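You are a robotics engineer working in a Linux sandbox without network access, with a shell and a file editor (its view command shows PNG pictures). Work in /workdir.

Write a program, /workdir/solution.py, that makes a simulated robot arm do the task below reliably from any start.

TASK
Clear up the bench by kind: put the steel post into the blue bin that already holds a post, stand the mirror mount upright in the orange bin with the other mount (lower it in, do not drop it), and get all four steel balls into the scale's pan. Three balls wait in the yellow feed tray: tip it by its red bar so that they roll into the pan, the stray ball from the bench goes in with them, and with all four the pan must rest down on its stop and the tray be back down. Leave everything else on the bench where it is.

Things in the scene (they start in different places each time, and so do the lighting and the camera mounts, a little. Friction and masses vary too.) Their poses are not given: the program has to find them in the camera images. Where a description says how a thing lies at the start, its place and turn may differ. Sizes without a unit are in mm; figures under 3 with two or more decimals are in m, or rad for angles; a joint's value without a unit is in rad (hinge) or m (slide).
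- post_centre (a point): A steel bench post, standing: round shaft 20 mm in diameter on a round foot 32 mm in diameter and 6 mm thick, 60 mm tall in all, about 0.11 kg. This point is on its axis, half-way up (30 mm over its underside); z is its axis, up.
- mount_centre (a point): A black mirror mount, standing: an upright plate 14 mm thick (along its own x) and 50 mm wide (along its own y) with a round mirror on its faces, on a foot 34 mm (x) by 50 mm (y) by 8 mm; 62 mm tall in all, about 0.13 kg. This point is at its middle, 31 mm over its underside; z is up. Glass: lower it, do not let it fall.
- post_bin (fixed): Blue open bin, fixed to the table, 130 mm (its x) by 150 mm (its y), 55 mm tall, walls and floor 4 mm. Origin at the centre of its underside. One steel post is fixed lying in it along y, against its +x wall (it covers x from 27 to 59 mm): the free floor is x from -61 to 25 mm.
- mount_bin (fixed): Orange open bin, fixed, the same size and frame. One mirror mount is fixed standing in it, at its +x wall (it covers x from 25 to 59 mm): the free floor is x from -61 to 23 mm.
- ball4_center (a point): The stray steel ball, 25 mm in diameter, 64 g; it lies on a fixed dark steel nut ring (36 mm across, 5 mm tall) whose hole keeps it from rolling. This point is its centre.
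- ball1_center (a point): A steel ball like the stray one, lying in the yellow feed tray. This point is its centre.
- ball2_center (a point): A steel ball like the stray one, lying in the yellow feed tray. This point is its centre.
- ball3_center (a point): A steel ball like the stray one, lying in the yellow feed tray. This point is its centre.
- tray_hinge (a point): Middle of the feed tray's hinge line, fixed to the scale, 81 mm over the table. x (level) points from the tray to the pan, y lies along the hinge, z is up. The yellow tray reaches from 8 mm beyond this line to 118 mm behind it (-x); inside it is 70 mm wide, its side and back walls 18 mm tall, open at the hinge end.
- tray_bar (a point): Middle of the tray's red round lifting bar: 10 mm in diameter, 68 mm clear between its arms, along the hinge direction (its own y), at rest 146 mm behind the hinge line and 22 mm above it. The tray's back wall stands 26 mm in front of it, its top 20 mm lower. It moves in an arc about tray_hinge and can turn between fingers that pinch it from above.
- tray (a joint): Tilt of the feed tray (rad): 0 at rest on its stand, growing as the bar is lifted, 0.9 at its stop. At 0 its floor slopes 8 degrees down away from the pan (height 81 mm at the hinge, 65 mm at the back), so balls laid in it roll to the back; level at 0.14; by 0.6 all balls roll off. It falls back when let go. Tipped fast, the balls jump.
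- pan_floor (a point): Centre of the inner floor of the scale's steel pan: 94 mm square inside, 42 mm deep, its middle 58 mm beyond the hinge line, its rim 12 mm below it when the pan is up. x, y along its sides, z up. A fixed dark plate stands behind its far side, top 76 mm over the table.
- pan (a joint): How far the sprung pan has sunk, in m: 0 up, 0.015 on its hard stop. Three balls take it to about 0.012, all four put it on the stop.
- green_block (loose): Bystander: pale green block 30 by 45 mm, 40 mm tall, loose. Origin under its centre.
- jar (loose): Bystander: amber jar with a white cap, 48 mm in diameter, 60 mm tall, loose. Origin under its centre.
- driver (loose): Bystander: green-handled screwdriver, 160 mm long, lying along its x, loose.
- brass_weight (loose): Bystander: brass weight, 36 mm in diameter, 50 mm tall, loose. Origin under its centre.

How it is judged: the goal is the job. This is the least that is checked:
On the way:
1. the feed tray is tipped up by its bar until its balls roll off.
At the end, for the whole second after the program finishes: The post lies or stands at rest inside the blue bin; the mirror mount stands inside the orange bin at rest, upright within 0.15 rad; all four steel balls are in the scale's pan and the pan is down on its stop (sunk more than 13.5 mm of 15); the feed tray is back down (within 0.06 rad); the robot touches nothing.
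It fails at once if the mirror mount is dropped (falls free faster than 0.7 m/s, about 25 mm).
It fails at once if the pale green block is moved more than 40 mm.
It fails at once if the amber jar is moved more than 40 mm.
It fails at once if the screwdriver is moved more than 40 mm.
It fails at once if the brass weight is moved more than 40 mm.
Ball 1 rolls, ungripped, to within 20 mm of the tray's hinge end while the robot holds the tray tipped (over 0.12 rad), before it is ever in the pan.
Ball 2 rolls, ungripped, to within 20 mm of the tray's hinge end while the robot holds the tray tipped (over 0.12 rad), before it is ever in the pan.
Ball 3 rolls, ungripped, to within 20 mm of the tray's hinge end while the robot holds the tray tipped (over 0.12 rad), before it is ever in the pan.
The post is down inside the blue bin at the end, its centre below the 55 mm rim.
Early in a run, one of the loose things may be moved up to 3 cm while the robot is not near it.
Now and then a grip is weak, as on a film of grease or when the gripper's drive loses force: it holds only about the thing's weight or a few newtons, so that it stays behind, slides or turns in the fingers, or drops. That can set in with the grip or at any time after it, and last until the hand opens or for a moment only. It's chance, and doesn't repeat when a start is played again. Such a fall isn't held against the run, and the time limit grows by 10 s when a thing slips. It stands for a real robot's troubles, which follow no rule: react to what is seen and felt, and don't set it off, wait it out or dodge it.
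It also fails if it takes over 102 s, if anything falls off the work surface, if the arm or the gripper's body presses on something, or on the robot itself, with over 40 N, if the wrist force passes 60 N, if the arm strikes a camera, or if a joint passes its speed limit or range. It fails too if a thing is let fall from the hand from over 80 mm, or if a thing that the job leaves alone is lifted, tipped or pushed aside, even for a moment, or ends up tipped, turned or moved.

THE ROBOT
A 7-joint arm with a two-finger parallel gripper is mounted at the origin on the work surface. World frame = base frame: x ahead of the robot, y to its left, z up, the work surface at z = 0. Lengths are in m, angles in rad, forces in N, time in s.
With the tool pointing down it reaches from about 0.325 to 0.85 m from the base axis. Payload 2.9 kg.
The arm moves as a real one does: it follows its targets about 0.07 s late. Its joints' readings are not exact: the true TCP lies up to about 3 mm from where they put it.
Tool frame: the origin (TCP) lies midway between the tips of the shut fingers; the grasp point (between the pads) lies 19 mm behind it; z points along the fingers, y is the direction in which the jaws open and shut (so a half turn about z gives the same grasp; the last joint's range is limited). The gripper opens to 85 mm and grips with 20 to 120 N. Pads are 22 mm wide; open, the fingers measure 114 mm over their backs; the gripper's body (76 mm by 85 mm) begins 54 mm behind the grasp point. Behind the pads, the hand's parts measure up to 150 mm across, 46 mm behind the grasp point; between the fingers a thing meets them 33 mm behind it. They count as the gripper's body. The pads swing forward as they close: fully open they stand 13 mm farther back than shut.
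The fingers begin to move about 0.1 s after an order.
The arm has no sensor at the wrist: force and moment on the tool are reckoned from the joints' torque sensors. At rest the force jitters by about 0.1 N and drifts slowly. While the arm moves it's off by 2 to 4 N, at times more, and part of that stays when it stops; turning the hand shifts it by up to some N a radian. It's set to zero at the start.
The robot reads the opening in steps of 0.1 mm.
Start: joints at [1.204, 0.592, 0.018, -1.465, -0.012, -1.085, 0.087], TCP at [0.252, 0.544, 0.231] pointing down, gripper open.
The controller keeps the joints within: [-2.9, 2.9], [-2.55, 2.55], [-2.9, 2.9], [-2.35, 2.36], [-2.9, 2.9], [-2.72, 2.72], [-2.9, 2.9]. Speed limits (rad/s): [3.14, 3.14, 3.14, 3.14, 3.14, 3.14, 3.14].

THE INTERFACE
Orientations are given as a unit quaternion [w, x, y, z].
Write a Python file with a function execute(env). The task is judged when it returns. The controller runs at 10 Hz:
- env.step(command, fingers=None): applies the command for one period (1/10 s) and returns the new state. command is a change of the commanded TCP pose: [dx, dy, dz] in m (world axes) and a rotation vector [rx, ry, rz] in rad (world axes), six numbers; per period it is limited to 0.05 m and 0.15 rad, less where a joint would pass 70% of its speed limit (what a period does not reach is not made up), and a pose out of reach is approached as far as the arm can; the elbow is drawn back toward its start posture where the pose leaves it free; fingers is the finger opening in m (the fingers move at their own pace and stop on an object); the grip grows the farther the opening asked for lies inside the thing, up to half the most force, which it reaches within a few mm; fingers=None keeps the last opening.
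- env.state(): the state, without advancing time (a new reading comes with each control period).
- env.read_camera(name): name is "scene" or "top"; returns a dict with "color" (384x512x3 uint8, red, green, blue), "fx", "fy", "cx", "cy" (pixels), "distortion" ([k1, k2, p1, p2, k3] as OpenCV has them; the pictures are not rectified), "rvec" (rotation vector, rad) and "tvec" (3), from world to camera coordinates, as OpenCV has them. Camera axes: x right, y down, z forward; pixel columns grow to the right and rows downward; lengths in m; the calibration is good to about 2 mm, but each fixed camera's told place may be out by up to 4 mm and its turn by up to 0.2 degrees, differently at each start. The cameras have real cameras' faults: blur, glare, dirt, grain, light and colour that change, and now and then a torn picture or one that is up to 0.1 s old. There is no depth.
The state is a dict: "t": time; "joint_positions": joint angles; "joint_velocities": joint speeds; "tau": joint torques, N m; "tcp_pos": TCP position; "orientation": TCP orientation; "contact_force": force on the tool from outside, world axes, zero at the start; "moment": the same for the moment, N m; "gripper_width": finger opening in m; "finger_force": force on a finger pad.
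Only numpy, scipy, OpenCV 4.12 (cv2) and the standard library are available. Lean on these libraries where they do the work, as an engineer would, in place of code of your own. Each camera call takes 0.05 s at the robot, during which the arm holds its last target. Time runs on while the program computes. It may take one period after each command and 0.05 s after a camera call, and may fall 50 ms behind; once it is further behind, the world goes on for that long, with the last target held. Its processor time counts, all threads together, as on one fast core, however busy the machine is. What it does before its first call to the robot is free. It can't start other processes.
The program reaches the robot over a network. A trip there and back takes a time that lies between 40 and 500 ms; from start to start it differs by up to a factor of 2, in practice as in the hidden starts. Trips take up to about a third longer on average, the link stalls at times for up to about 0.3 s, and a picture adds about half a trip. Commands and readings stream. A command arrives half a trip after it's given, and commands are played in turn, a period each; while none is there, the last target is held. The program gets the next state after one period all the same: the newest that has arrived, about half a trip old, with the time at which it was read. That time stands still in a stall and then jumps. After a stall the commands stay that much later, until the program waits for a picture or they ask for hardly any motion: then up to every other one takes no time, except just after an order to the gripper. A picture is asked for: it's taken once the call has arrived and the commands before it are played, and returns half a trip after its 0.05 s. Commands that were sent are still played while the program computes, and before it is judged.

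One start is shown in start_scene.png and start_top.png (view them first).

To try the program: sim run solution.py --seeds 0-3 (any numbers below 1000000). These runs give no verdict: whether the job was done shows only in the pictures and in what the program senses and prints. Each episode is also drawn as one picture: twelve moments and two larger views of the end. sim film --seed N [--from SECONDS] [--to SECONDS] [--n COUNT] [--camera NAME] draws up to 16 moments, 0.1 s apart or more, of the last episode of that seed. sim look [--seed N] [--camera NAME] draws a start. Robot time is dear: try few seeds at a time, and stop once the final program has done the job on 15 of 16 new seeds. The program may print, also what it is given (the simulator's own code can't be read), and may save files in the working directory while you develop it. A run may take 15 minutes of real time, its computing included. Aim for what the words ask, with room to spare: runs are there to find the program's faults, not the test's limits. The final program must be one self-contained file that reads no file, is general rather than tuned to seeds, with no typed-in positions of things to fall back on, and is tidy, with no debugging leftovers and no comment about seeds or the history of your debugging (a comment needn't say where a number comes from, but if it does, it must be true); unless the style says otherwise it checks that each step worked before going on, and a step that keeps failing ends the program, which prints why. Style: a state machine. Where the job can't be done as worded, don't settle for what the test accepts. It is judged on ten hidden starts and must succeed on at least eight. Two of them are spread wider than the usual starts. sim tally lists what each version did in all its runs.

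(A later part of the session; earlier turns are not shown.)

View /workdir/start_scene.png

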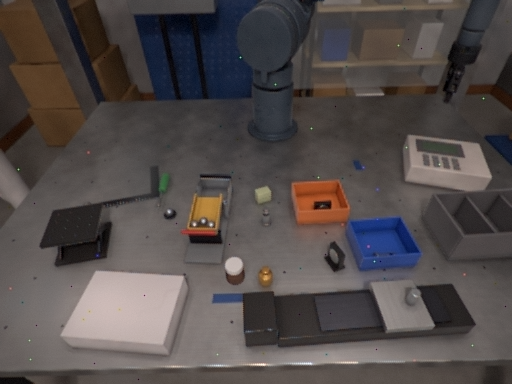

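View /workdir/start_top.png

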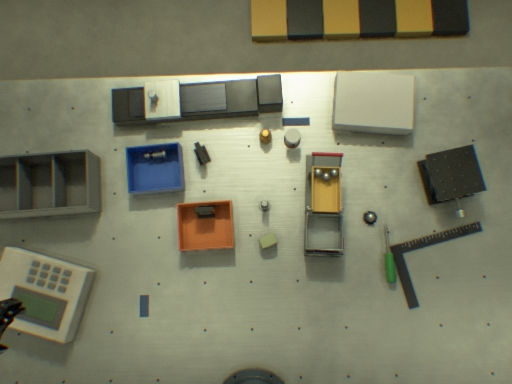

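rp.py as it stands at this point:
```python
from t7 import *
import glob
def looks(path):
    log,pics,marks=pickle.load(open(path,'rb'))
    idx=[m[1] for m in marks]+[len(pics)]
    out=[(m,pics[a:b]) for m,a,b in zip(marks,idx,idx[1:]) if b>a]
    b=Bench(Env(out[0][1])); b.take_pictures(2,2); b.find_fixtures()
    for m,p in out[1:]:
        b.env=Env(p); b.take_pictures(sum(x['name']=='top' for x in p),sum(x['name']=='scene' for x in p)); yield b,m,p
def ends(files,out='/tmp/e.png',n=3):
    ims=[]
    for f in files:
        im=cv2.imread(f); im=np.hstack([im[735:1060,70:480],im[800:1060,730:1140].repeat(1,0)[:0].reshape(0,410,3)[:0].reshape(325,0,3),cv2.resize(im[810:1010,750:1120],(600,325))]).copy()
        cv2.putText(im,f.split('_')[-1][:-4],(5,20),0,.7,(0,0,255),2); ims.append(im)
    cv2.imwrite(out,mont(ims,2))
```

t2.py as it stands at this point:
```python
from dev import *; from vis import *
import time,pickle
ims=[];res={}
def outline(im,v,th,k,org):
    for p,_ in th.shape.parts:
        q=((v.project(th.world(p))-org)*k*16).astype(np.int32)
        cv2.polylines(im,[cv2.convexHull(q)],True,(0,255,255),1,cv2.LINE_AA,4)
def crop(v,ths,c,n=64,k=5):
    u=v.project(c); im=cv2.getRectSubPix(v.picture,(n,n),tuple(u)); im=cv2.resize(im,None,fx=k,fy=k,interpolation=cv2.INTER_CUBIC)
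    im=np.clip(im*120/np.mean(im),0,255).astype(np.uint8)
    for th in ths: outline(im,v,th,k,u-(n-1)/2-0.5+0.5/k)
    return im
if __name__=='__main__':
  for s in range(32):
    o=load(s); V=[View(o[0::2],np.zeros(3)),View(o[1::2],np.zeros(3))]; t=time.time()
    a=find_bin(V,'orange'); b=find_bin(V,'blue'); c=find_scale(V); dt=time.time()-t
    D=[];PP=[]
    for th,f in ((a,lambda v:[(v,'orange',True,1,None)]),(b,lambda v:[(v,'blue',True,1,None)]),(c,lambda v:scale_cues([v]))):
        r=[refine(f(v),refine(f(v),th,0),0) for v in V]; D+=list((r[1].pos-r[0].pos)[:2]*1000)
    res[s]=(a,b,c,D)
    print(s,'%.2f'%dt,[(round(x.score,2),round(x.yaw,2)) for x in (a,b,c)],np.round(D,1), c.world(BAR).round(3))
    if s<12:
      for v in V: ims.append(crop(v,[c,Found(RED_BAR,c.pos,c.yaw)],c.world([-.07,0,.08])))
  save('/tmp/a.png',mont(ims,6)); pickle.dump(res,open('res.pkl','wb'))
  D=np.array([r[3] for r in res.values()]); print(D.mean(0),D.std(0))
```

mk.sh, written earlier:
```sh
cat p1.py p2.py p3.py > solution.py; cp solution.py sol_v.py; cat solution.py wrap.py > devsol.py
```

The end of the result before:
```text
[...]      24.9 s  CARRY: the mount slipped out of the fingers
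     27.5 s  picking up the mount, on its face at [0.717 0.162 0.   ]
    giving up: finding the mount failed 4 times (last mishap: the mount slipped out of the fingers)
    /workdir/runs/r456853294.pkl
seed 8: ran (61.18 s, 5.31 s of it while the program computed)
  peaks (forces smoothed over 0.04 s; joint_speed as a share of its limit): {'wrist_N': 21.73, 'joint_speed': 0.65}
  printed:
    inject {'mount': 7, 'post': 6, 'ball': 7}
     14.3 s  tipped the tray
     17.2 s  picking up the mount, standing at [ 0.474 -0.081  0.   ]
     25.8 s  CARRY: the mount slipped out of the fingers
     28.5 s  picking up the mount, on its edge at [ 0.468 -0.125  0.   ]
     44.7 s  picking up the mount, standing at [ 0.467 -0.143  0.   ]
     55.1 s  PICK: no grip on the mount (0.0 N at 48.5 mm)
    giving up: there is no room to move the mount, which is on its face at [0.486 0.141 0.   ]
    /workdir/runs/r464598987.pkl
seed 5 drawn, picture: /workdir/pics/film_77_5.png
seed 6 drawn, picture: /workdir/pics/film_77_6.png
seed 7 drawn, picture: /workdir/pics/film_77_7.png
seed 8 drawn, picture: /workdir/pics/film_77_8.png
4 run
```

```bash
cd /workdir; cat > t21.py <<'E'
from rp import *
from t2 import crop
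# replay with the state machine's bookkeeping, showing every look after a part has been handled
ims=[]
for f in sys.argv[1:]:
    print('#',f); last=None
    log,pics,marks=pickle.load(open(f,'rb')); n=0
    for b,m,p in looks(f):
        i=marks.index(m); prev=marks[:i]
        k=next((x[3] for x in prev[::-1] if x[2] in('pick','inspect') and x[2]=='pick'),None) if prev[-1][2]!='inspect' else None
        if k:
            b.handled[k]=b.parts[k].pos if b.parts[k] else b.handled[k]; last=k; n=0
            for o in RESTING:
                if o==k: break
                b.put_away.add(o)
        b.dbg=b.binfits=None; b.survey(); n+=1
        if last and n<3:
            x=b.parts[last]; print('%.1f'%p[0]['t'],last,x and (x.shape.name,x.pos.round(3),round(x.yaw,2),round(x.score,2)),'lost %.2f'%b.lost,b.dbg or '',[(q.shape.name,round(q.score,2)) for q in b.binfits or []],(b.glints_in_pan()[:6]*1000).round())
            c=x.pos if x else b.dbg[1][0][0] if b.dbg[1] else b.handled[last]
            for v in b.views: ims+=[crop(v,[],c+(0,0,.02),48,5),crop(v,[x] if x else [],c+(0,0,.02),48,5)]
save('/tmp/a.png',mont(ims,8))
E
python3 t21.py runs/r427561017.pkl runs/r469558426.pkl runs/r456853294.pkl runs/r464598987.pkl; python3 -c "
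from rp import *; ends(sorted(glob.glob('pics/film_77_*')))"
```

View /tmp/a.png

View /tmp/e.png

```text
# runs/r427561017.pkl
28.3 mount ('on its edge', array([0.438, 0.323, 0.004]), np.float64(1.22), 0.58) lost 0.89  [('standing', 0.48), ('on its face', 0.46), ('on its edge', 0.58)] [66. 62. 32. 15.  3.]
# runs/r469558426.pkl
29.7 mount ('standing', array([ 0.428, -0.266,  0.   ]), np.float64(2.19), 0.86) lost 0.21 ([('standing', array([ 0.428, -0.266,  0.   ]), np.float64(2.19), 0.86), ('standing', array([0.625, 0.078, 0.   ]), np.float64(1.86), 0.45), ('on its face', array([ 0.44, -0.28,  0.  ]), np.float64(5.37), 0.34), ('on its face', array([0.612, 0.05 , 0.   ]), np.float64(4.26), 0.29), ('on its edge', array([ 0.438, -0.271,  0.   ]), np.float64(0.47), 0.43), ('on its edge', array([0.588, 0.062, 0.   ]), np.float64(3.53), 0.37)], [(array([0.142, 0.471, 0.   ]), 0.08240000158548355), (array([0.127, 0.546, 0.   ]), 0.021900000050663948), (array([0.595, 0.066, 0.   ]), 0.00800000037997961)]) [] [37. 20. 20. 11.  7.  3.]
44.7 mount ('standing', array([0.571, 0.254, 0.004]), np.float64(0.0), 0.82) lost 0.93  [('standing', 0.82), ('on its face', 0.36), ('on its edge', 0.69)] [39. 18. 16. 12.  8.  3.]
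55.5 post None lost 0.16 ([('standing', array([0.144, 0.465, 0.   ]), np.float64(0.0), 0.43), ('standing', array([0.463, 0.273, 0.   ]), np.float64(0.0), 0.39), ('lying', array([0.141, 0.482, 0.   ]), np.float64(1.98), 0.43), ('lying', array([0.474, 0.26 , 0.   ]), np.float64(1.86), 0.34)], [(array([0.154, 0.456, 0.   ]), 0.08969999849796295), (array([0.466, 0.27 , 0.   ]), 0.04960000142455101), (array([0.121, 0.597, 0.   ]), 0.024399999529123306)]) [] [38. 20. 18. 12.  8.  4.]
57.2 post None lost 0.14 ([('standing', array([0.144, 0.459, 0.   ]), np.float64(0.0), 0.46), ('standing', array([0.463, 0.273, 0.   ]), np.float64(0.0), 0.37), ('lying', array([0.14 , 0.478, 0.   ]), np.float64(1.98), 0.42), ('lying', array([0.916, 0.019, 0.   ]), np.float64(1.46), 0.43)], [(array([0.154, 0.45 , 0.   ]), 0.08889999985694885), (array([0.466, 0.273, 0.   ]), 0.0502999983727932), (array([ 0.898, -0.009,  0.   ]), 0.007000000216066837)]) [] [41. 19. 18. 12.  9.  6.]
# runs/r456853294.pkl
27.7 mount ('on its face', array([0.717, 0.162, 0.   ]), np.float64(0.55), 0.93) lost 0.03 ([('standing', array([0.69 , 0.149, 0.   ]), np.float64(0.59), 0.56), ('standing', array([0.69 , 0.149, 0.   ]), np.float64(0.56), 0.56), ('on its face', array([0.717, 0.162, 0.   ]), np.float64(0.55), 0.93), ('on its face', array([0.672, 0.14 , 0.   ]), np.float64(3.53), 0.41), ('on its edge', array([0.692, 0.152, 0.   ]), np.float64(5.43), 0.52), ('on its edge', array([0.169, 0.495, 0.   ]), np.float64(3.18), 0.47)], [(array([0.187, 0.477, 0.   ]), 0.08889999985694885), (array([0.715, 0.147, 0.   ]), 0.07159999758005142), (array([0.139, 0.597, 0.   ]), 0.025499999523162842)]) [] [66. 65. 62.  4.  3.  3.]
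40.0 mount None lost 0.02 ([('standing', array([0.176, 0.524, 0.   ]), np.float64(-0.15), 0.4), ('standing', array([0.691, 0.161, 0.   ]), np.float64(0.03), 0.1), ('on its face', array([0.187, 0.518, 0.   ]), np.float64(1.43), 0.26), ('on its face', array([0.705, 0.164, 0.   ]), np.float64(0.0), 0.08), ('on its edge', array([0.175, 0.525, 0.   ]), np.float64(1.52), 0.44), ('on its edge', array([0.701, 0.189, 0.   ]), np.float64(1.46), 0.15)], [(array([0.1  , 0.438, 0.   ]), 0.0771000012755394), (array([0.16 , 0.582, 0.   ]), 0.07020000368356705), (array([0.16 , 0.501, 0.   ]), 0.05790000036358833)]) [] [66. 65. 63.  4.  3.  2.]
42.0 mount None lost 0.02 ([('standing', array([0.173, 0.527, 0.   ]), np.float64(-0.15), 0.41), ('standing', array([0.691, 0.161, 0.   ]), np.float64(0.03), 0.1), ('on its face', array([0.181, 0.515, 0.   ]), np.float64(5.66), 0.19), ('on its face', array([0.694, 0.193, 0.   ]), np.float64(1.57), 0.11), ('on its edge', array([0.173, 0.527, 0.   ]), np.float64(1.49), 0.43), ('on its edge', array([0.701, 0.192, 0.   ]), np.float64(1.43), 0.14)], [(array([0.154, 0.591, 0.   ]), 0.08179999887943268), (array([0.1  , 0.441, 0.   ]), 0.06759999692440033), (array([0.157, 0.504, 0.   ]), 0.06080000102519989)]) [] [66. 65. 62.  4.]
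# runs/r464598987.pkl
29.0 mount ('on its edge', array([ 0.468, -0.125,  0.   ]), np.float64(1.43), 0.63) lost 0.05 ([('standing', array([ 0.481, -0.087,  0.   ]), np.float64(2.33), 0.53), ('standing', array([ 0.483, -0.084,  0.   ]), np.float64(2.39), 0.54), ('on its face', array([ 0.447, -0.126,  0.   ]), np.float64(1.37), 0.49), ('on its face', array([ 0.493, -0.11 ,  0.   ]), np.float64(-0.06), 0.27), ('on its edge', array([ 0.468, -0.125,  0.   ]), np.float64(1.43), 0.63), ('on its edge', array([ 0.471, -0.113,  0.   ]), np.float64(4.43), 0.61)], [(array([0.163, 0.465, 0.   ]), 0.07980000227689743), (array([ 0.457, -0.147,  0.   ]), 0.05400000140070915), (array([ 0.487, -0.087,  0.   ]), 0.021900000050663948)]) [] [64. 60. 38.  9.  6.  3.]
45.1 mount ('standing', array([ 0.467, -0.143,  0.   ]), np.float64(1.46), 0.56) lost 0.05 ([('standing', array([ 0.467, -0.143,  0.   ]), np.float64(1.46), 0.56), ('standing', array([0.168, 0.51 , 0.   ]), np.float64(1.54), 0.4), ('on its face', array([0.168, 0.546, 0.   ]), np.float64(1.69), 0.39), ('on its face', array([0.141, 0.472, 0.   ]), np.float64(4.52), 0.32), ('on its edge', array([0.172, 0.506, 0.   ]), np.float64(0.79), 0.53), ('on its edge', array([ 0.459, -0.15 ,  0.   ]), np.float64(3.03), 0.51)], [(array([0.178, 0.537, 0.   ]), 0.09359999746084213), (array([0.163, 0.48 , 0.   ]), 0.07729999721050262), (array([0.109, 0.456, 0.   ]), 0.07460000365972519)]) [] [65. 59. 38. 12.  8.  6.]
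58.1 mount ('on its face', array([0.486, 0.141, 0.   ]), np.float64(5.54), 0.8) lost 0.06 ([('standing', array([ 0.467, -0.143,  0.   ]), np.float64(1.43), 0.57), ('standing', array([0.163, 0.538, 0.   ]), np.float64(2.74), 0.41), ('on its face', array([0.486, 0.141, 0.   ]), np.float64(5.54), 0.8), ('on its face', array([0.151, 0.547, 0.   ]), np.float64(1.55), 0.35), ('on its edge', array([0.478, 0.157, 0.   ]), np.float64(0.73), 0.51), ('on its edge', array([ 0.46 , -0.149,  0.   ]), np.float64(3.06), 0.51)], [(array([0.157, 0.573, 0.   ]), 0.08619999885559082), (array([0.163, 0.516, 0.   ]), 0.0714000016450882), (array([0.496, 0.141, 0.   ]), 0.06909999996423721)]) [] [65. 59. 38. 12.  8.  7.]
```

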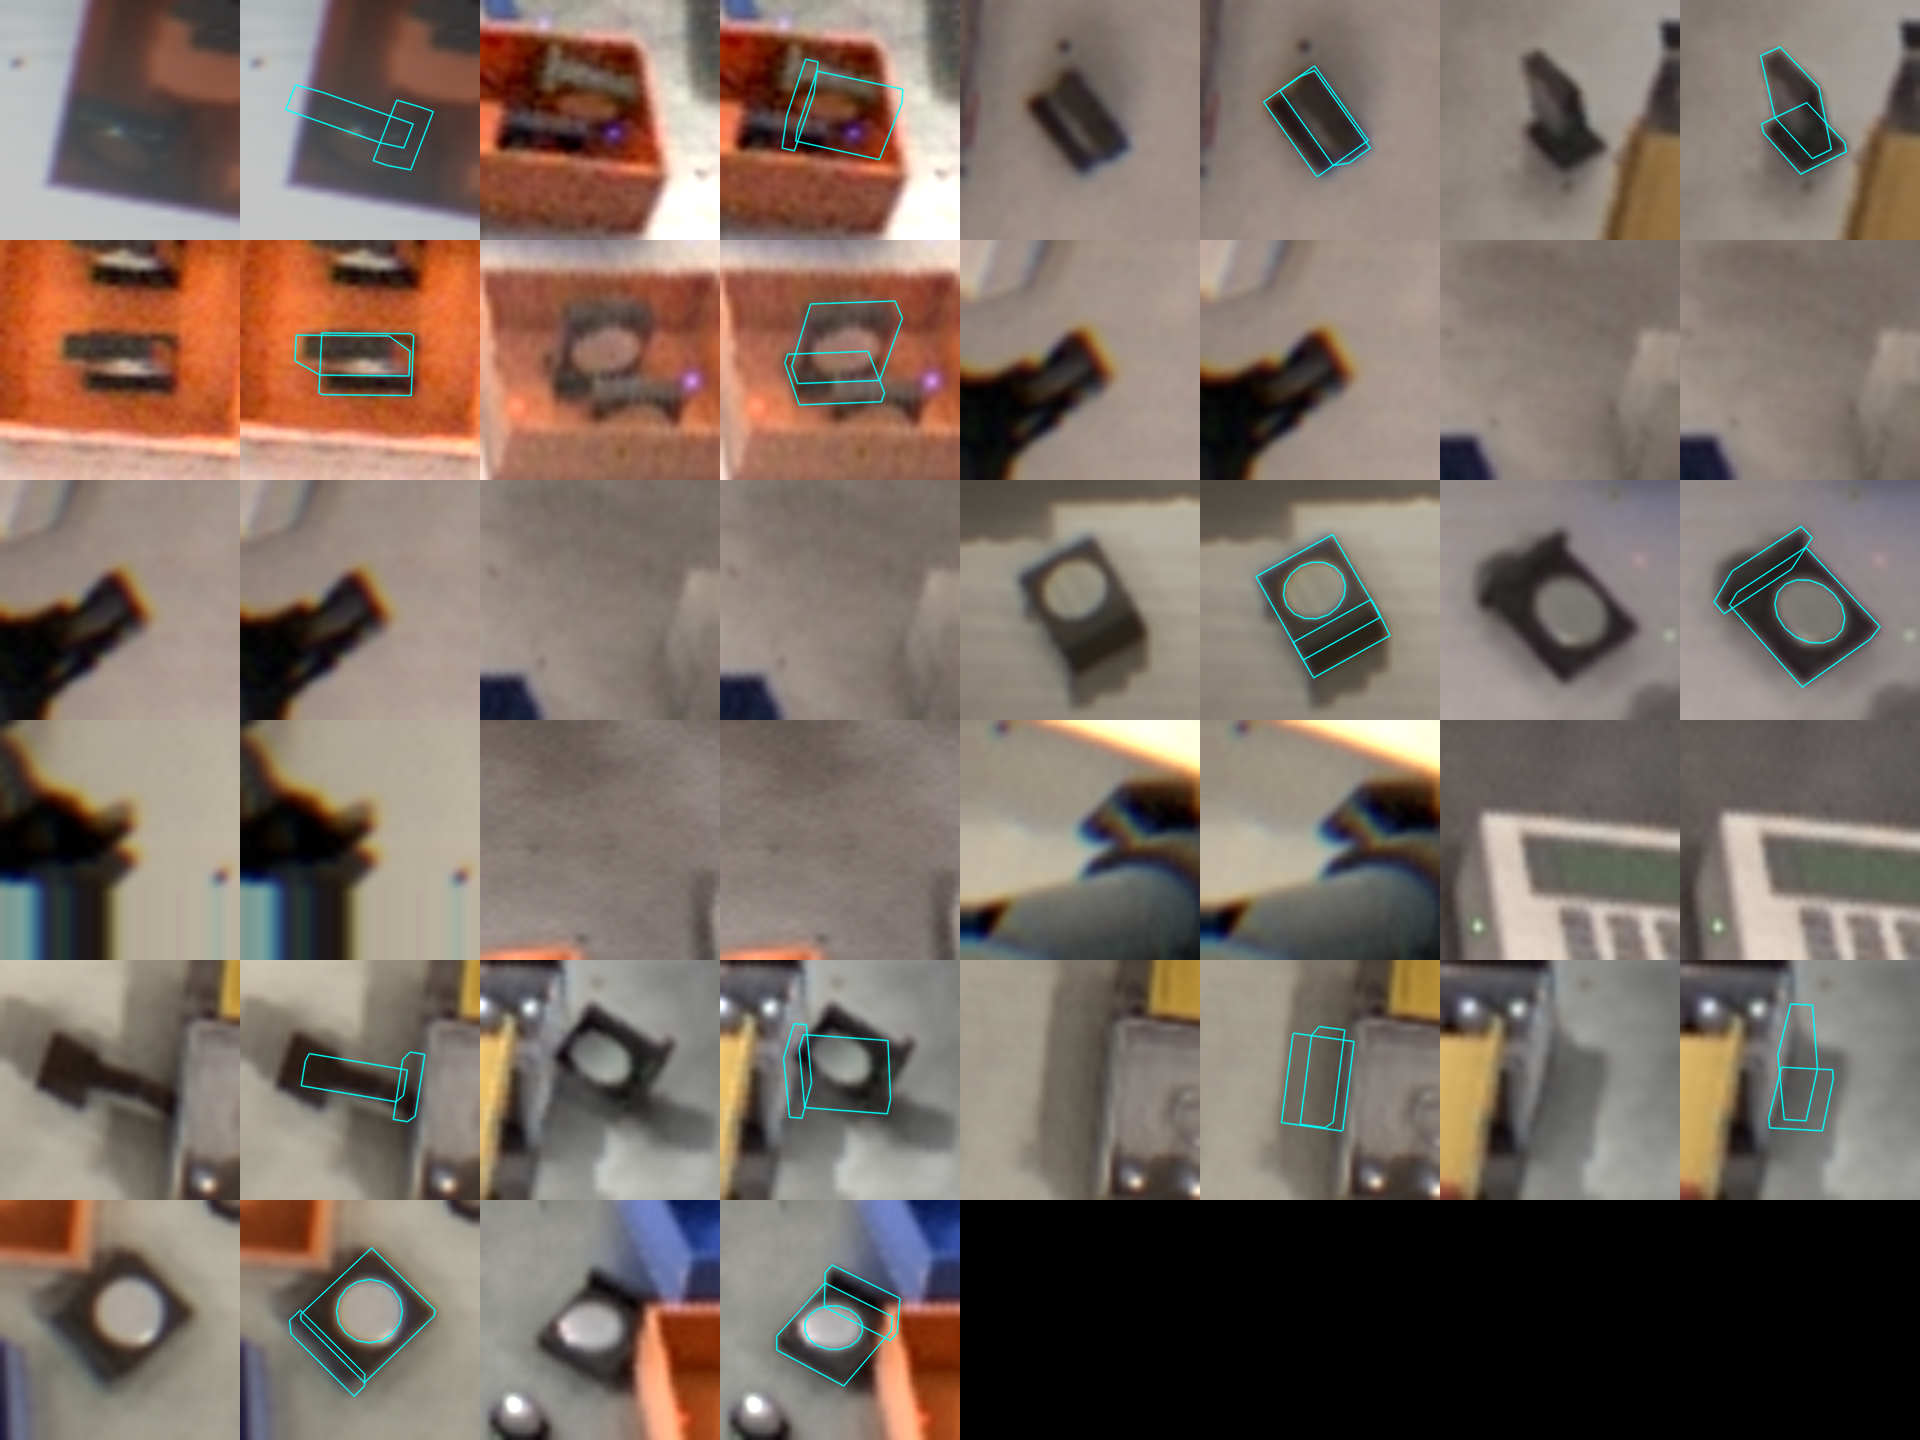

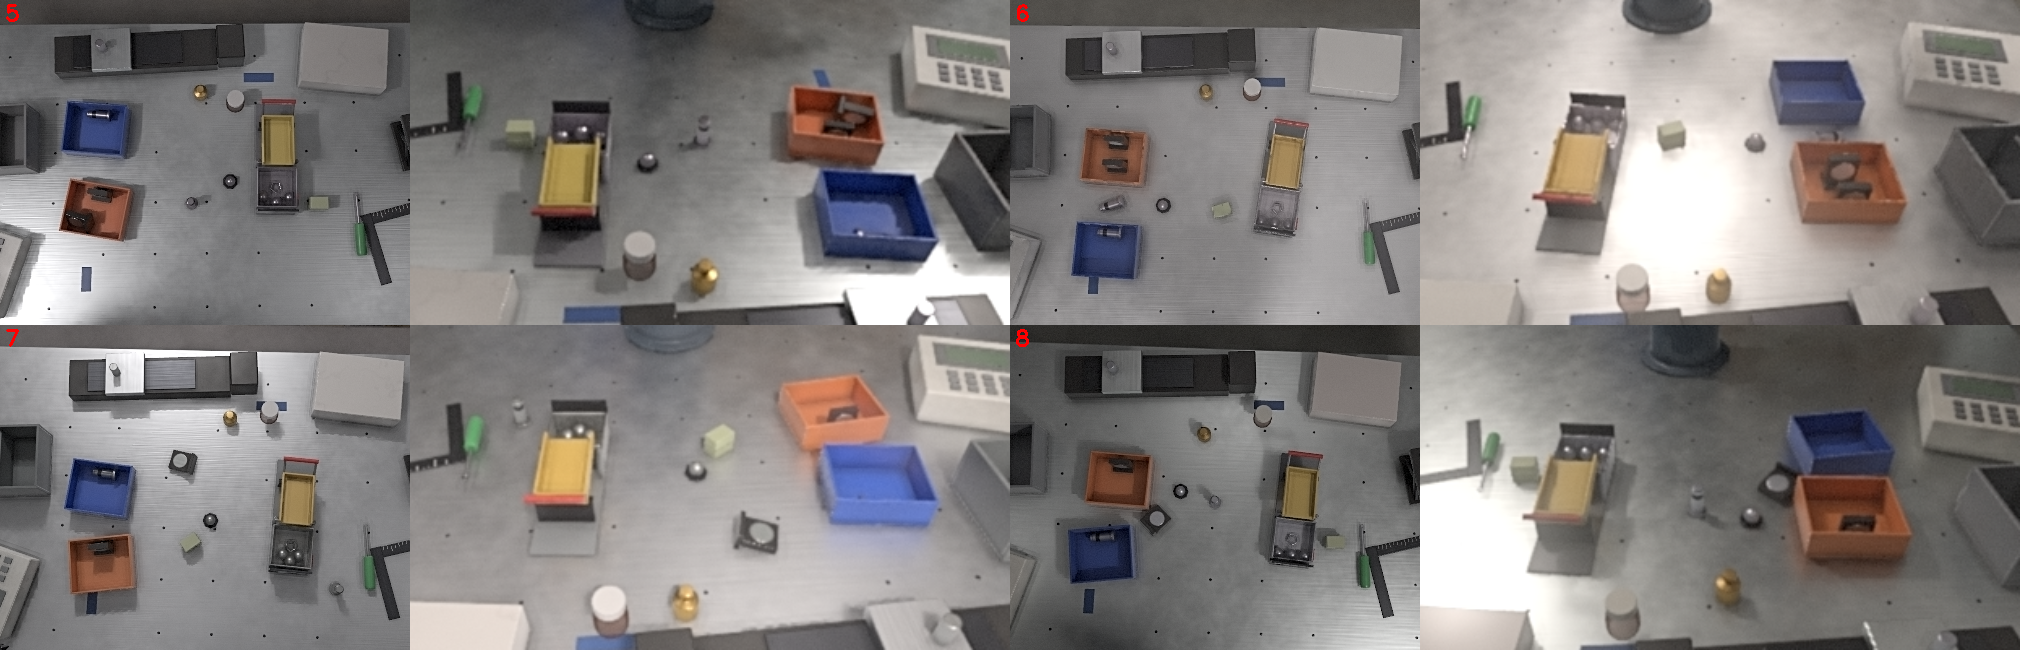

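```bash
cd /workdir && cat mk.sh && wc -l p1.py p2.py p3.py && cat p1.py
```

```bash
cd /workdir && cat p2.py
```

```bash
cd /workdir && head -c 29000 p3.py
```

```bash
cd /workdir && tail -c +29001 p3.py; echo ------; cat wrap.py; echo -----; cat inj.py; echo -----; cat rp.py; echo -----; cat t21.py; echo ----; cat t19.py; echo ----; cat show.py; sim tally
```

```text
cat p1.py p2.py p3.py > solution.py; cp solution.py sol_v.py; cat solution.py wrap.py > devsol.py
  393 p1.py
  258 p2.py
  564 p3.py
 1215 total
"""Clear up the bench by kind: tip the feed tray, then put away the stray ball, the post and the mount.

Things are found by matching the outlines of simple solid models against the edges in both cameras.
A state machine looks at the bench after every step and does whatever is still undone, so a thing
that slipped, fell over or was moved is simply found again and picked up where it lies.
"""
import math
from collections import Counter
from dataclasses import dataclass, replace
from enum import Enum, auto
from functools import cache, partial

import cv2
import numpy as np
from scipy.cluster.hierarchy import fclusterdata
from scipy.optimize import linear_sum_assignment
from scipy.spatial.transform import Rotation

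cv2.setNumThreads(1)
MM = 0.001
PERIOD = 0.1
UP = np.array([0.0, 0.0, 1.0])


class Failure(Exception):
    """The job cannot go on; the message says why."""


# ---------------------------------------------------------------- geometry

def rot_x(angle):
    c, s = math.cos(angle), math.sin(angle)
    return np.array([[1.0, 0.0, 0.0], [0.0, c, -s], [0.0, s, c]])


def rot_y(angle):
    c, s = math.cos(angle), math.sin(angle)
    return np.array([[c, 0.0, s], [0.0, 1.0, 0.0], [-s, 0.0, c]])


def rot_z(angle):
    c, s = math.cos(angle), math.sin(angle)
    return np.array([[c, -s, 0.0], [s, c, 0.0], [0.0, 0.0, 1.0]])


def wrap(angle, period=2 * math.pi):
    return (angle + period / 2) % period - period / 2


def azimuth(point):
    return math.atan2(point[1], point[0])


def apart(a, b):
    """Distance along the table."""
    return math.hypot(a[0] - b[0], a[1] - b[1])


def mm(*values):
    return MM * np.array(values, float)


def box(x0, x1, half_y, z0, z1):
    """Corners of a box that is given in mm."""
    return mm(*[(x, y, z) for x in (x0, x1) for y in (-half_y, half_y) for z in (z0, z1)])


def cylinder(radius, z0, z1):
    """Rim points of an upright cylinder that is given in mm."""
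    turn = np.linspace(0, 2 * math.pi, 16, endpoint=False)
    return mm(*[(radius * math.cos(a), radius * math.sin(a), z) for a in turn for z in (z0, z1)])


def sphere(radius, z):
    return np.vstack([cylinder(radius * math.cos(a), z - radius * math.sin(a), z + radius * math.sin(a))
                      for a in (0.0, 0.45, 0.9, 1.35)])


class Shape:
    """Convex parts, painted in order, each with its shade against a background of 0.

    period is the turn about z after which it looks the same; 0 for a round shape.
    """

    def __init__(self, parts, period=0.0, name=""):
        self.parts, self.period, self.name = parts, period, name
        self.points = np.vstack([points for points, _ in parts])
        self.low, self.high = self.points.min(0), self.points.max(0)
        self.middle = (self.low + self.high) / 2
        self.turn, self.shift = np.eye(3), np.zeros(3)

    def tumbled(self, turn, name, marks=()):
        """The same solid, turned and laid on the table, with marks painted on it."""
        points = self.points @ turn.T
        shift = (points.min(0) + points.max(0)) / 2
        shift[2] = points[:, 2].min()
        parts = [(points, -1.0) for points, _ in self.parts] + list(marks)
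        shape = Shape([(points @ turn.T - shift, shade) for points, shade in parts], 2 * math.pi, name)
        shape.turn, shape.shift = turn, shift
        return shape

    def solid(self):
        """The bare silhouette, as a hole in a coloured background."""
        return Shape([(points, -1.0) for points, _ in self.parts], self.period)


@dataclass
class Found:
    """A shape at a pose; pos is the point under it, on whatever it rests on."""
    shape: Shape
    pos: np.ndarray
    yaw: float = 0.0
    score: float = 0.0

    def world(self, points):
        return np.asarray(points) @ rot_z(self.yaw).T + self.pos

    def local(self, points):
        return (np.asarray(points) - self.pos) @ rot_z(self.yaw)


@dataclass
class Prism:
    """An obstacle that stands on the table: a rectangle grown by a radius, up to a height."""
    centre: np.ndarray
    yaw: float
    half: np.ndarray
    top: float
    radius: float = 0.0

    @staticmethod
    def of(frame, x0, x1, y0, y1, top):
        """From limits in mm, in the frame of a found thing."""
        return Prism(frame.world(mm((x0 + x1) / 2, (y0 + y1) / 2, 0)), frame.yaw, mm(x1 - x0, y1 - y0) / 2, top * MM)

    @staticmethod
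    def around(thing, spare=3 * MM):
        shape = thing.shape
        half = (shape.high - shape.low)[:2] / 2
        half, radius = (half, spare) if shape.period else (np.zeros(2), half[0] + spare)
        return Prism(thing.world(shape.middle), thing.yaw, half, thing.pos[2] + shape.high[2], radius)

    def sideways(self, points):
        over = np.abs((points[..., :2] - self.centre[:2]) @ rot_z(self.yaw)[:2, :2]) - self.half
        x, y = over[..., 0], over[..., 1]
        return np.hypot(np.maximum(x, 0), np.maximum(y, 0)) + np.minimum(np.maximum(x, y), 0) - self.radius

    def distance(self, points):
        side, above = self.sideways(points), points[..., 2] - self.top
        return np.where(above > 0, np.hypot(np.maximum(side, 0), above), side)


def clearance(points, prisms):
    """Least distance from a cloud of points to any of the prisms, up to 50 mm."""
    centre = points.mean(0)
    size = np.linalg.norm(points[:, :2] - centre[:2], axis=1).max() + 50 * MM
    return min([50 * MM] + [prism.distance(points).min() for prism in prisms
                            if apart(prism.centre, centre) < size + math.hypot(*prism.half) + prism.radius])


# ---------------------------------------------------------------- the things on the bench

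HINGE = mm(0, 0, 81)
BAR = mm(-146, 0, 22)  # from the hinge, at rest
BAR_SIZE = 10 * MM
TRAY_SLOPE = math.radians(8)
PAN_FLOOR = mm(58, 0, 27)  # with the pan up
PAN_SINK = 4 * MM  # for each ball
BIN_FLOOR = 4 * MM
FREE_FLOOR = (-61 * MM, 23 * MM)

BIN = Shape([(box(-65, 65, 75, 0, 55), 0.5), (box(-65, 65, 75, 55, 55), 1.0)], math.pi)
TRAY = Shape([(box(-118, 8, 38.5, -3, 18) @ rot_y(-TRAY_SLOPE).T + HINGE, 1.0)], 2 * math.pi)
RED_BAR = Shape([(cylinder(5, -42, 42) @ rot_x(math.pi / 2).T + HINGE + BAR, 1.0)])

POST = Shape([(cylinder(16, 0, 6), -0.8), (cylinder(10.5, 6, 57), -1.0), (cylinder(7.7, 59, 60), -0.15)],
             name="standing")
POST_BRIGHT_TOP = Shape([(cylinder(16, 0, 6), -1.0), (cylinder(9.5, 6, 57), -1.0), (cylinder(7.9, 59, 60), 0.1)])
POST_LIT = Shape([(cylinder(16, 0, 6), -0.35), (cylinder(10, 6, 37), 0.0), (cylinder(10, 37, 43), -1.0),
                  (cylinder(10.5, 43, 60), 0.0)])
POST_LYING = POST.tumbled(rot_y(math.pi / 2 + math.atan2(6, 52)), "lying")

MOUNT = Shape([(box(-17, 17, 25, 0, 8), -1.0), (box(-7, 7, 25, 8, 62), -1.0)], math.pi, "standing")
MIRROR = cylinder(18, -7, -7) @ rot_y(math.pi / 2).T + mm(0, 0, 36)
FACE_DOWN = math.pi / 2 + math.atan2(10, 54)
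MOUNT_ON_FACE = MOUNT.tumbled(rot_y(FACE_DOWN), "on its face", [(MIRROR, 0.0)])
MOUNT_ON_EDGE = MOUNT.tumbled(rot_y(math.pi / 2) @ rot_z(math.pi / 2), "on its edge")

RING = Shape([(cylinder(18, 0, 5), -1.0), (cylinder(10, 3, 3), 0.0)])
BALL_ON_RING = Shape([(cylinder(18, 0, 5), -1.0), (sphere(10, 16), -0.5), (sphere(4, 22), 0.2)], name="on its ring")
BALL = Shape([(sphere(12.5, 12.5), -1.0), (sphere(8, 16), -0.3), (sphere(4, 21), 0.6)], name="loose")

JAR, JAR_DIM, JAR_GLASS = (Shape([(cylinder(22.5, 0, 48), glass), (cylinder(24, 48, 60), cap)])
                           for glass, cap in ((-1.0, 0.3), (-1.0, -0.5), (1.0, 0.0)))
BRASS = Shape([(cylinder(18, 0, 36), 1.0), (cylinder(10, 36, 50), 1.0)])
BLOCK = Shape([(box(-15, 15, 22.5, 0, 40), 1.0)], math.pi)
HANDLE = Shape([(cylinder(12, -40, 40) @ rot_y(math.pi / 2).T + mm(0, 0, 12), 1.0)], math.pi)

RESTING = {"mount": (MOUNT, MOUNT_ON_FACE, MOUNT_ON_EDGE), "post": (POST, POST_LYING), "ball": (BALL,)}
BIN_OF = {"mount": "orange", "post": "blue"}


# ---------------------------------------------------------------- pictures

def edge_field(channel, floor):
    """A picture's gradient with its strength compressed: as a vector, and with its angle doubled (no sign)."""
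    gx = cv2.Sobel(channel, cv2.CV_32F, 1, 0, scale=1 / 8)
    gy = cv2.Sobel(channel, cv2.CV_32F, 0, 1, scale=1 / 8)
    size = cv2.magnitude(gx, gy) + 1e-9
    gain = 1 / np.sqrt(size + floor)
    return (cv2.merge([gx * gain, gy * gain]),
            cv2.merge([(gx * gx - gy * gy) * gain / size, 2 * gx * gy * gain / size]))


def white_balanced(picture):
    """The picture with the local colour of its grey areas taken out."""
    small = cv2.resize(picture, None, fx=0.25, fy=0.25, interpolation=cv2.INTER_AREA) + 5
    grey = small.mean(2, keepdims=True)
    cast = np.median((small / grey)[len(small) // 3:].reshape(-1, 3), axis=0)
    weight = (np.abs(small / cast - grey).max(2, keepdims=True) < 0.12 * grey) * grey
    local = ((cv2.GaussianBlur(weight * small / grey, (0, 0), 6) + 1e-3 * cast)
             / (cv2.GaussianBlur(weight, (0, 0), 6)[..., None] + 1e-3))
    return (cv2.GaussianBlur(picture, (0, 0), 0.7) + 5) / cv2.resize(local, picture.shape[1::-1])


class View:
    """Frames of one camera merged into maps of lightness and colour, with the camera's geometry."""

    def __init__(self, frames, offset):
        told = frames[0]
        rotation = cv2.Rodrigues(np.asarray(told["rvec"], float))[0]
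        matrix = np.array([[told["fx"], 0, told["cx"]], [0, told["fy"], told["cy"]], [0, 0, 1.0]])
        self.eye = -rotation.T @ np.asarray(told["tvec"], float) + offset
        self.projection = matrix @ rotation
        picture = np.mean([frame["color"] for frame in frames], axis=0, dtype=np.float32)
        median = cv2.medianBlur(picture, 3)
        spikes = cv2.split(cv2.absdiff(picture, median))
        hot_pixels = np.maximum.reduce(spikes) - np.minimum.reduce(spikes) > 25
        picture[hot_pixels] = median[hot_pixels]
        self.picture = cv2.undistort(picture, matrix, np.asarray(told["distortion"], float))
        red, green, blue = cv2.split(white_balanced(self.picture))
        total, warm = (red + green + blue) / 3 + 15, np.maximum(red - green, 0)
        colours = {"orange": red - np.maximum(green, blue), "blue": blue - np.maximum(red, green),
                   "yellow": np.minimum(red, green) - blue - warm, "red": red - green - np.abs(green - blue),
                   "green": green - (red + blue) / 2 - 1.5 * warm, "gold": np.minimum(red, green) - blue}
        self.maps = {name: np.maximum(amount, 0) / total for name, amount in colours.items()}
        self.maps["light"] = np.log(0.25 * red + 0.6 * green + 0.15 * blue + 20)
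        self.fields = {}

    def field(self, name):
        if name not in self.fields:
            signed, unsigned = edge_field(self.maps[name], 0.02 if name == "light" else 0.08)
            self.fields[name] = signed, unsigned, signed[..., 0] ** 2 + signed[..., 1] ** 2 + 0.002
        return self.fields[name]

    def project(self, points):
        seen = (np.asarray(points) - self.eye) @ self.projection.T
        return seen[..., :2] / seen[..., 2:]

    def sample(self, name, points):
        """A map's values at a grid of points in the world."""
        return cv2.remap(self.maps[name], self.project(points).astype(np.float32), None, cv2.INTER_LINEAR,
                         borderMode=cv2.BORDER_REPLICATE)

    def paint(self, thing, margin=3, fine=4):
        """How a thing should look: a patch, the part of it that counts, and the pixel of its corner."""
        parts = [(self.project(thing.world(points)), shade) for points, shade in thing.shape.parts]
        pixels = np.vstack([points for points, _ in parts])
        corner = np.floor(pixels.min(0)).astype(int) - margin
        width, height = np.ceil(pixels.max(0)).astype(int) + margin + 1 - corner
        patch = np.zeros((height * fine, width * fine, 2), np.float32)
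        for points, shade in parts:
            outline = np.round(((points - corner + 0.5) * fine - 0.5) * 16).astype(np.int32)
            cv2.fillConvexPoly(patch, cv2.convexHull(outline), (shade, 1.0), shift=4)
        patch = cv2.resize(patch, (width, height), interpolation=cv2.INTER_AREA)
        shades, cover = cv2.split(cv2.GaussianBlur(patch, (0, 0), 0.9))
        return shades, (cover > 0.02).astype(np.float32), corner

    def match(self, thing, name, signed, shifts):
        """Correlation of the picture's edges with the thing's, for a grid of shifts of the thing."""
        patch, counts, corner = self.paint(thing)
        kind = 0 if signed else 1
        wanted = edge_field(patch, 0.05)[kind] * counts[..., None]
        middle = thing.world(thing.shape.middle)
        moves = self.project(middle + shifts) - self.project(middle)
        reach = int(np.abs(moves).max()) + 3
        edges, energy = self.field(name)[kind], self.field(name)[2]
        x0, y0 = corner - reach
        x1, y1 = corner + patch.shape[::-1] + reach
        if x0 < 0 or y0 < 0 or x1 > edges.shape[1] or y1 > edges.shape[0]:
            return np.zeros(shifts.shape[:2], np.float32)
        product = cv2.matchTemplate(edges[y0:y1, x0:x1], wanted, cv2.TM_CCORR)
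        energy = cv2.matchTemplate(energy[y0:y1, x0:x1], counts, cv2.TM_CCORR)
        score = product / np.sqrt(energy * np.square(wanted).sum())
        return cv2.remap(score, (moves + reach).astype(np.float32), None, cv2.INTER_CUBIC)


@dataclass
class Cue:
    """One way of seeing a thing: in which map, and as which shapes (the best one counts)."""
    view: View
    name: str
    weight: float = 1.0
    shapes: tuple = ()
    signed: bool = True


def shift_grid(reach, step):
    ticks = np.arange(-round(reach / step), round(reach / step) + 1) * step
    x, y = np.meshgrid(ticks, ticks)
    return np.dstack([x, y, np.zeros_like(x)])


def score_map(cues, thing, shifts):
    total = 0.0
    for cue in cues:
        total += cue.weight * np.max([cue.view.match(replace(thing, shape=shape), cue.name, cue.signed, shifts)
                                      for shape in cue.shapes or [thing.shape]], axis=0)
    return total / sum(cue.weight for cue in cues)


def best_of(tries):
    return max(tries, key=lambda found: found.score, default=None)


def search(cues, guess, yaws, reach, step):
    """The best pose near a guess."""
    shifts, tries = shift_grid(reach, step), []
    for yaw in yaws:
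        score = score_map(cues, replace(guess, yaw=yaw), shifts)
        peak = np.unravel_index(score.argmax(), score.shape)
        tries.append(Found(guess.shape, guess.pos + shifts[peak], yaw, float(score[peak])))
    return best_of(tries)


def refine(cues, thing, turn):
    for span, reach, step in ((turn, 5 * MM, MM), (turn / 3, 2 * MM, 0.4 * MM)):
        yaws = thing.yaw + span * np.linspace(-1, 1, 5) if thing.shape.period else [thing.yaw]
        thing = search(cues, thing, yaws, reach, step)
    return thing


def all_yaws(shape, step):
    return np.arange(0, shape.period or step, step)


PLAN_STEP = 3 * MM
PLAN = np.dstack(np.meshgrid(np.arange(0.1, 0.9, PLAN_STEP), np.arange(-0.6, 0.6, PLAN_STEP), [0.0], indexing="ij"))


def peaks(plan, count, spacing):
    """Table points of the highest local maxima of a map over PLAN, best first."""
    size = 2 * round(spacing / PLAN_STEP) + 1
    rows, columns = np.nonzero((plan >= cv2.dilate(plan, np.ones((size, size)))) & (plan > 0))
    order = np.argsort(-plan[rows, columns])[:count]
    return list(PLAN[rows[order], columns[order]])


def colour_spots(views, name, z, size, count=1, allowed=1.0):
    """Where the cameras agree on a patch of colour at level z."""
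    seen = [cv2.GaussianBlur(view.sample(name, PLAN + z * UP), (0, 0), size / 4 / PLAN_STEP) + 0.01 for view in views]
    return peaks(np.prod(seen, axis=0) * allowed, count, size)


def blob_map(view):
    """High over PLAN where something compact lies: a place with edges in every direction."""
    _, edges = edge_field(view.sample("light", PLAN + 20 * MM * UP), 0.02)
    size = cv2.magnitude(*cv2.split(edges))
    lined_up = cv2.magnitude(*cv2.split(cv2.GaussianBlur(edges * size[..., None], (0, 0), 4)))
    return cv2.GaussianBlur(cv2.GaussianBlur(size * size, (0, 0), 4) - lined_up, (0, 0), 2.5)


def sweep(cues, shape, allowed, tile=33):
    """A round shape's score all over PLAN, worked out in tiles because its look changes with its place."""
    scores = np.zeros(PLAN.shape[:2], np.float32)
    for row in range(0, PLAN.shape[0], tile):
        for column in range(0, PLAN.shape[1], tile):
            part = np.s_[row:row + tile, column:column + tile]
            if allowed[part].any():
                centre = PLAN[part].mean((0, 1))
                scores[part] = score_map(cues, Found(shape, centre), PLAN[part] - centre)
    return scores * allowed


def outside(prisms, margin):
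    """Mask over PLAN of the places farther than a margin from all the prisms."""
    mask = np.ones(PLAN.shape[:2], bool)
    for prism in prisms:
        size = math.hypot(*prism.half) + prism.radius + margin
        (x0, x1), (y0, y1) = (np.searchsorted(ticks, (middle - size, middle + size))
                              for ticks, middle in zip((PLAN[:, 0, 0], PLAN[0, :, 1]), prism.centre))
        mask[x0:x1, y0:y1] &= prism.sideways(PLAN[x0:x1, y0:y1]) > margin
    return mask
```

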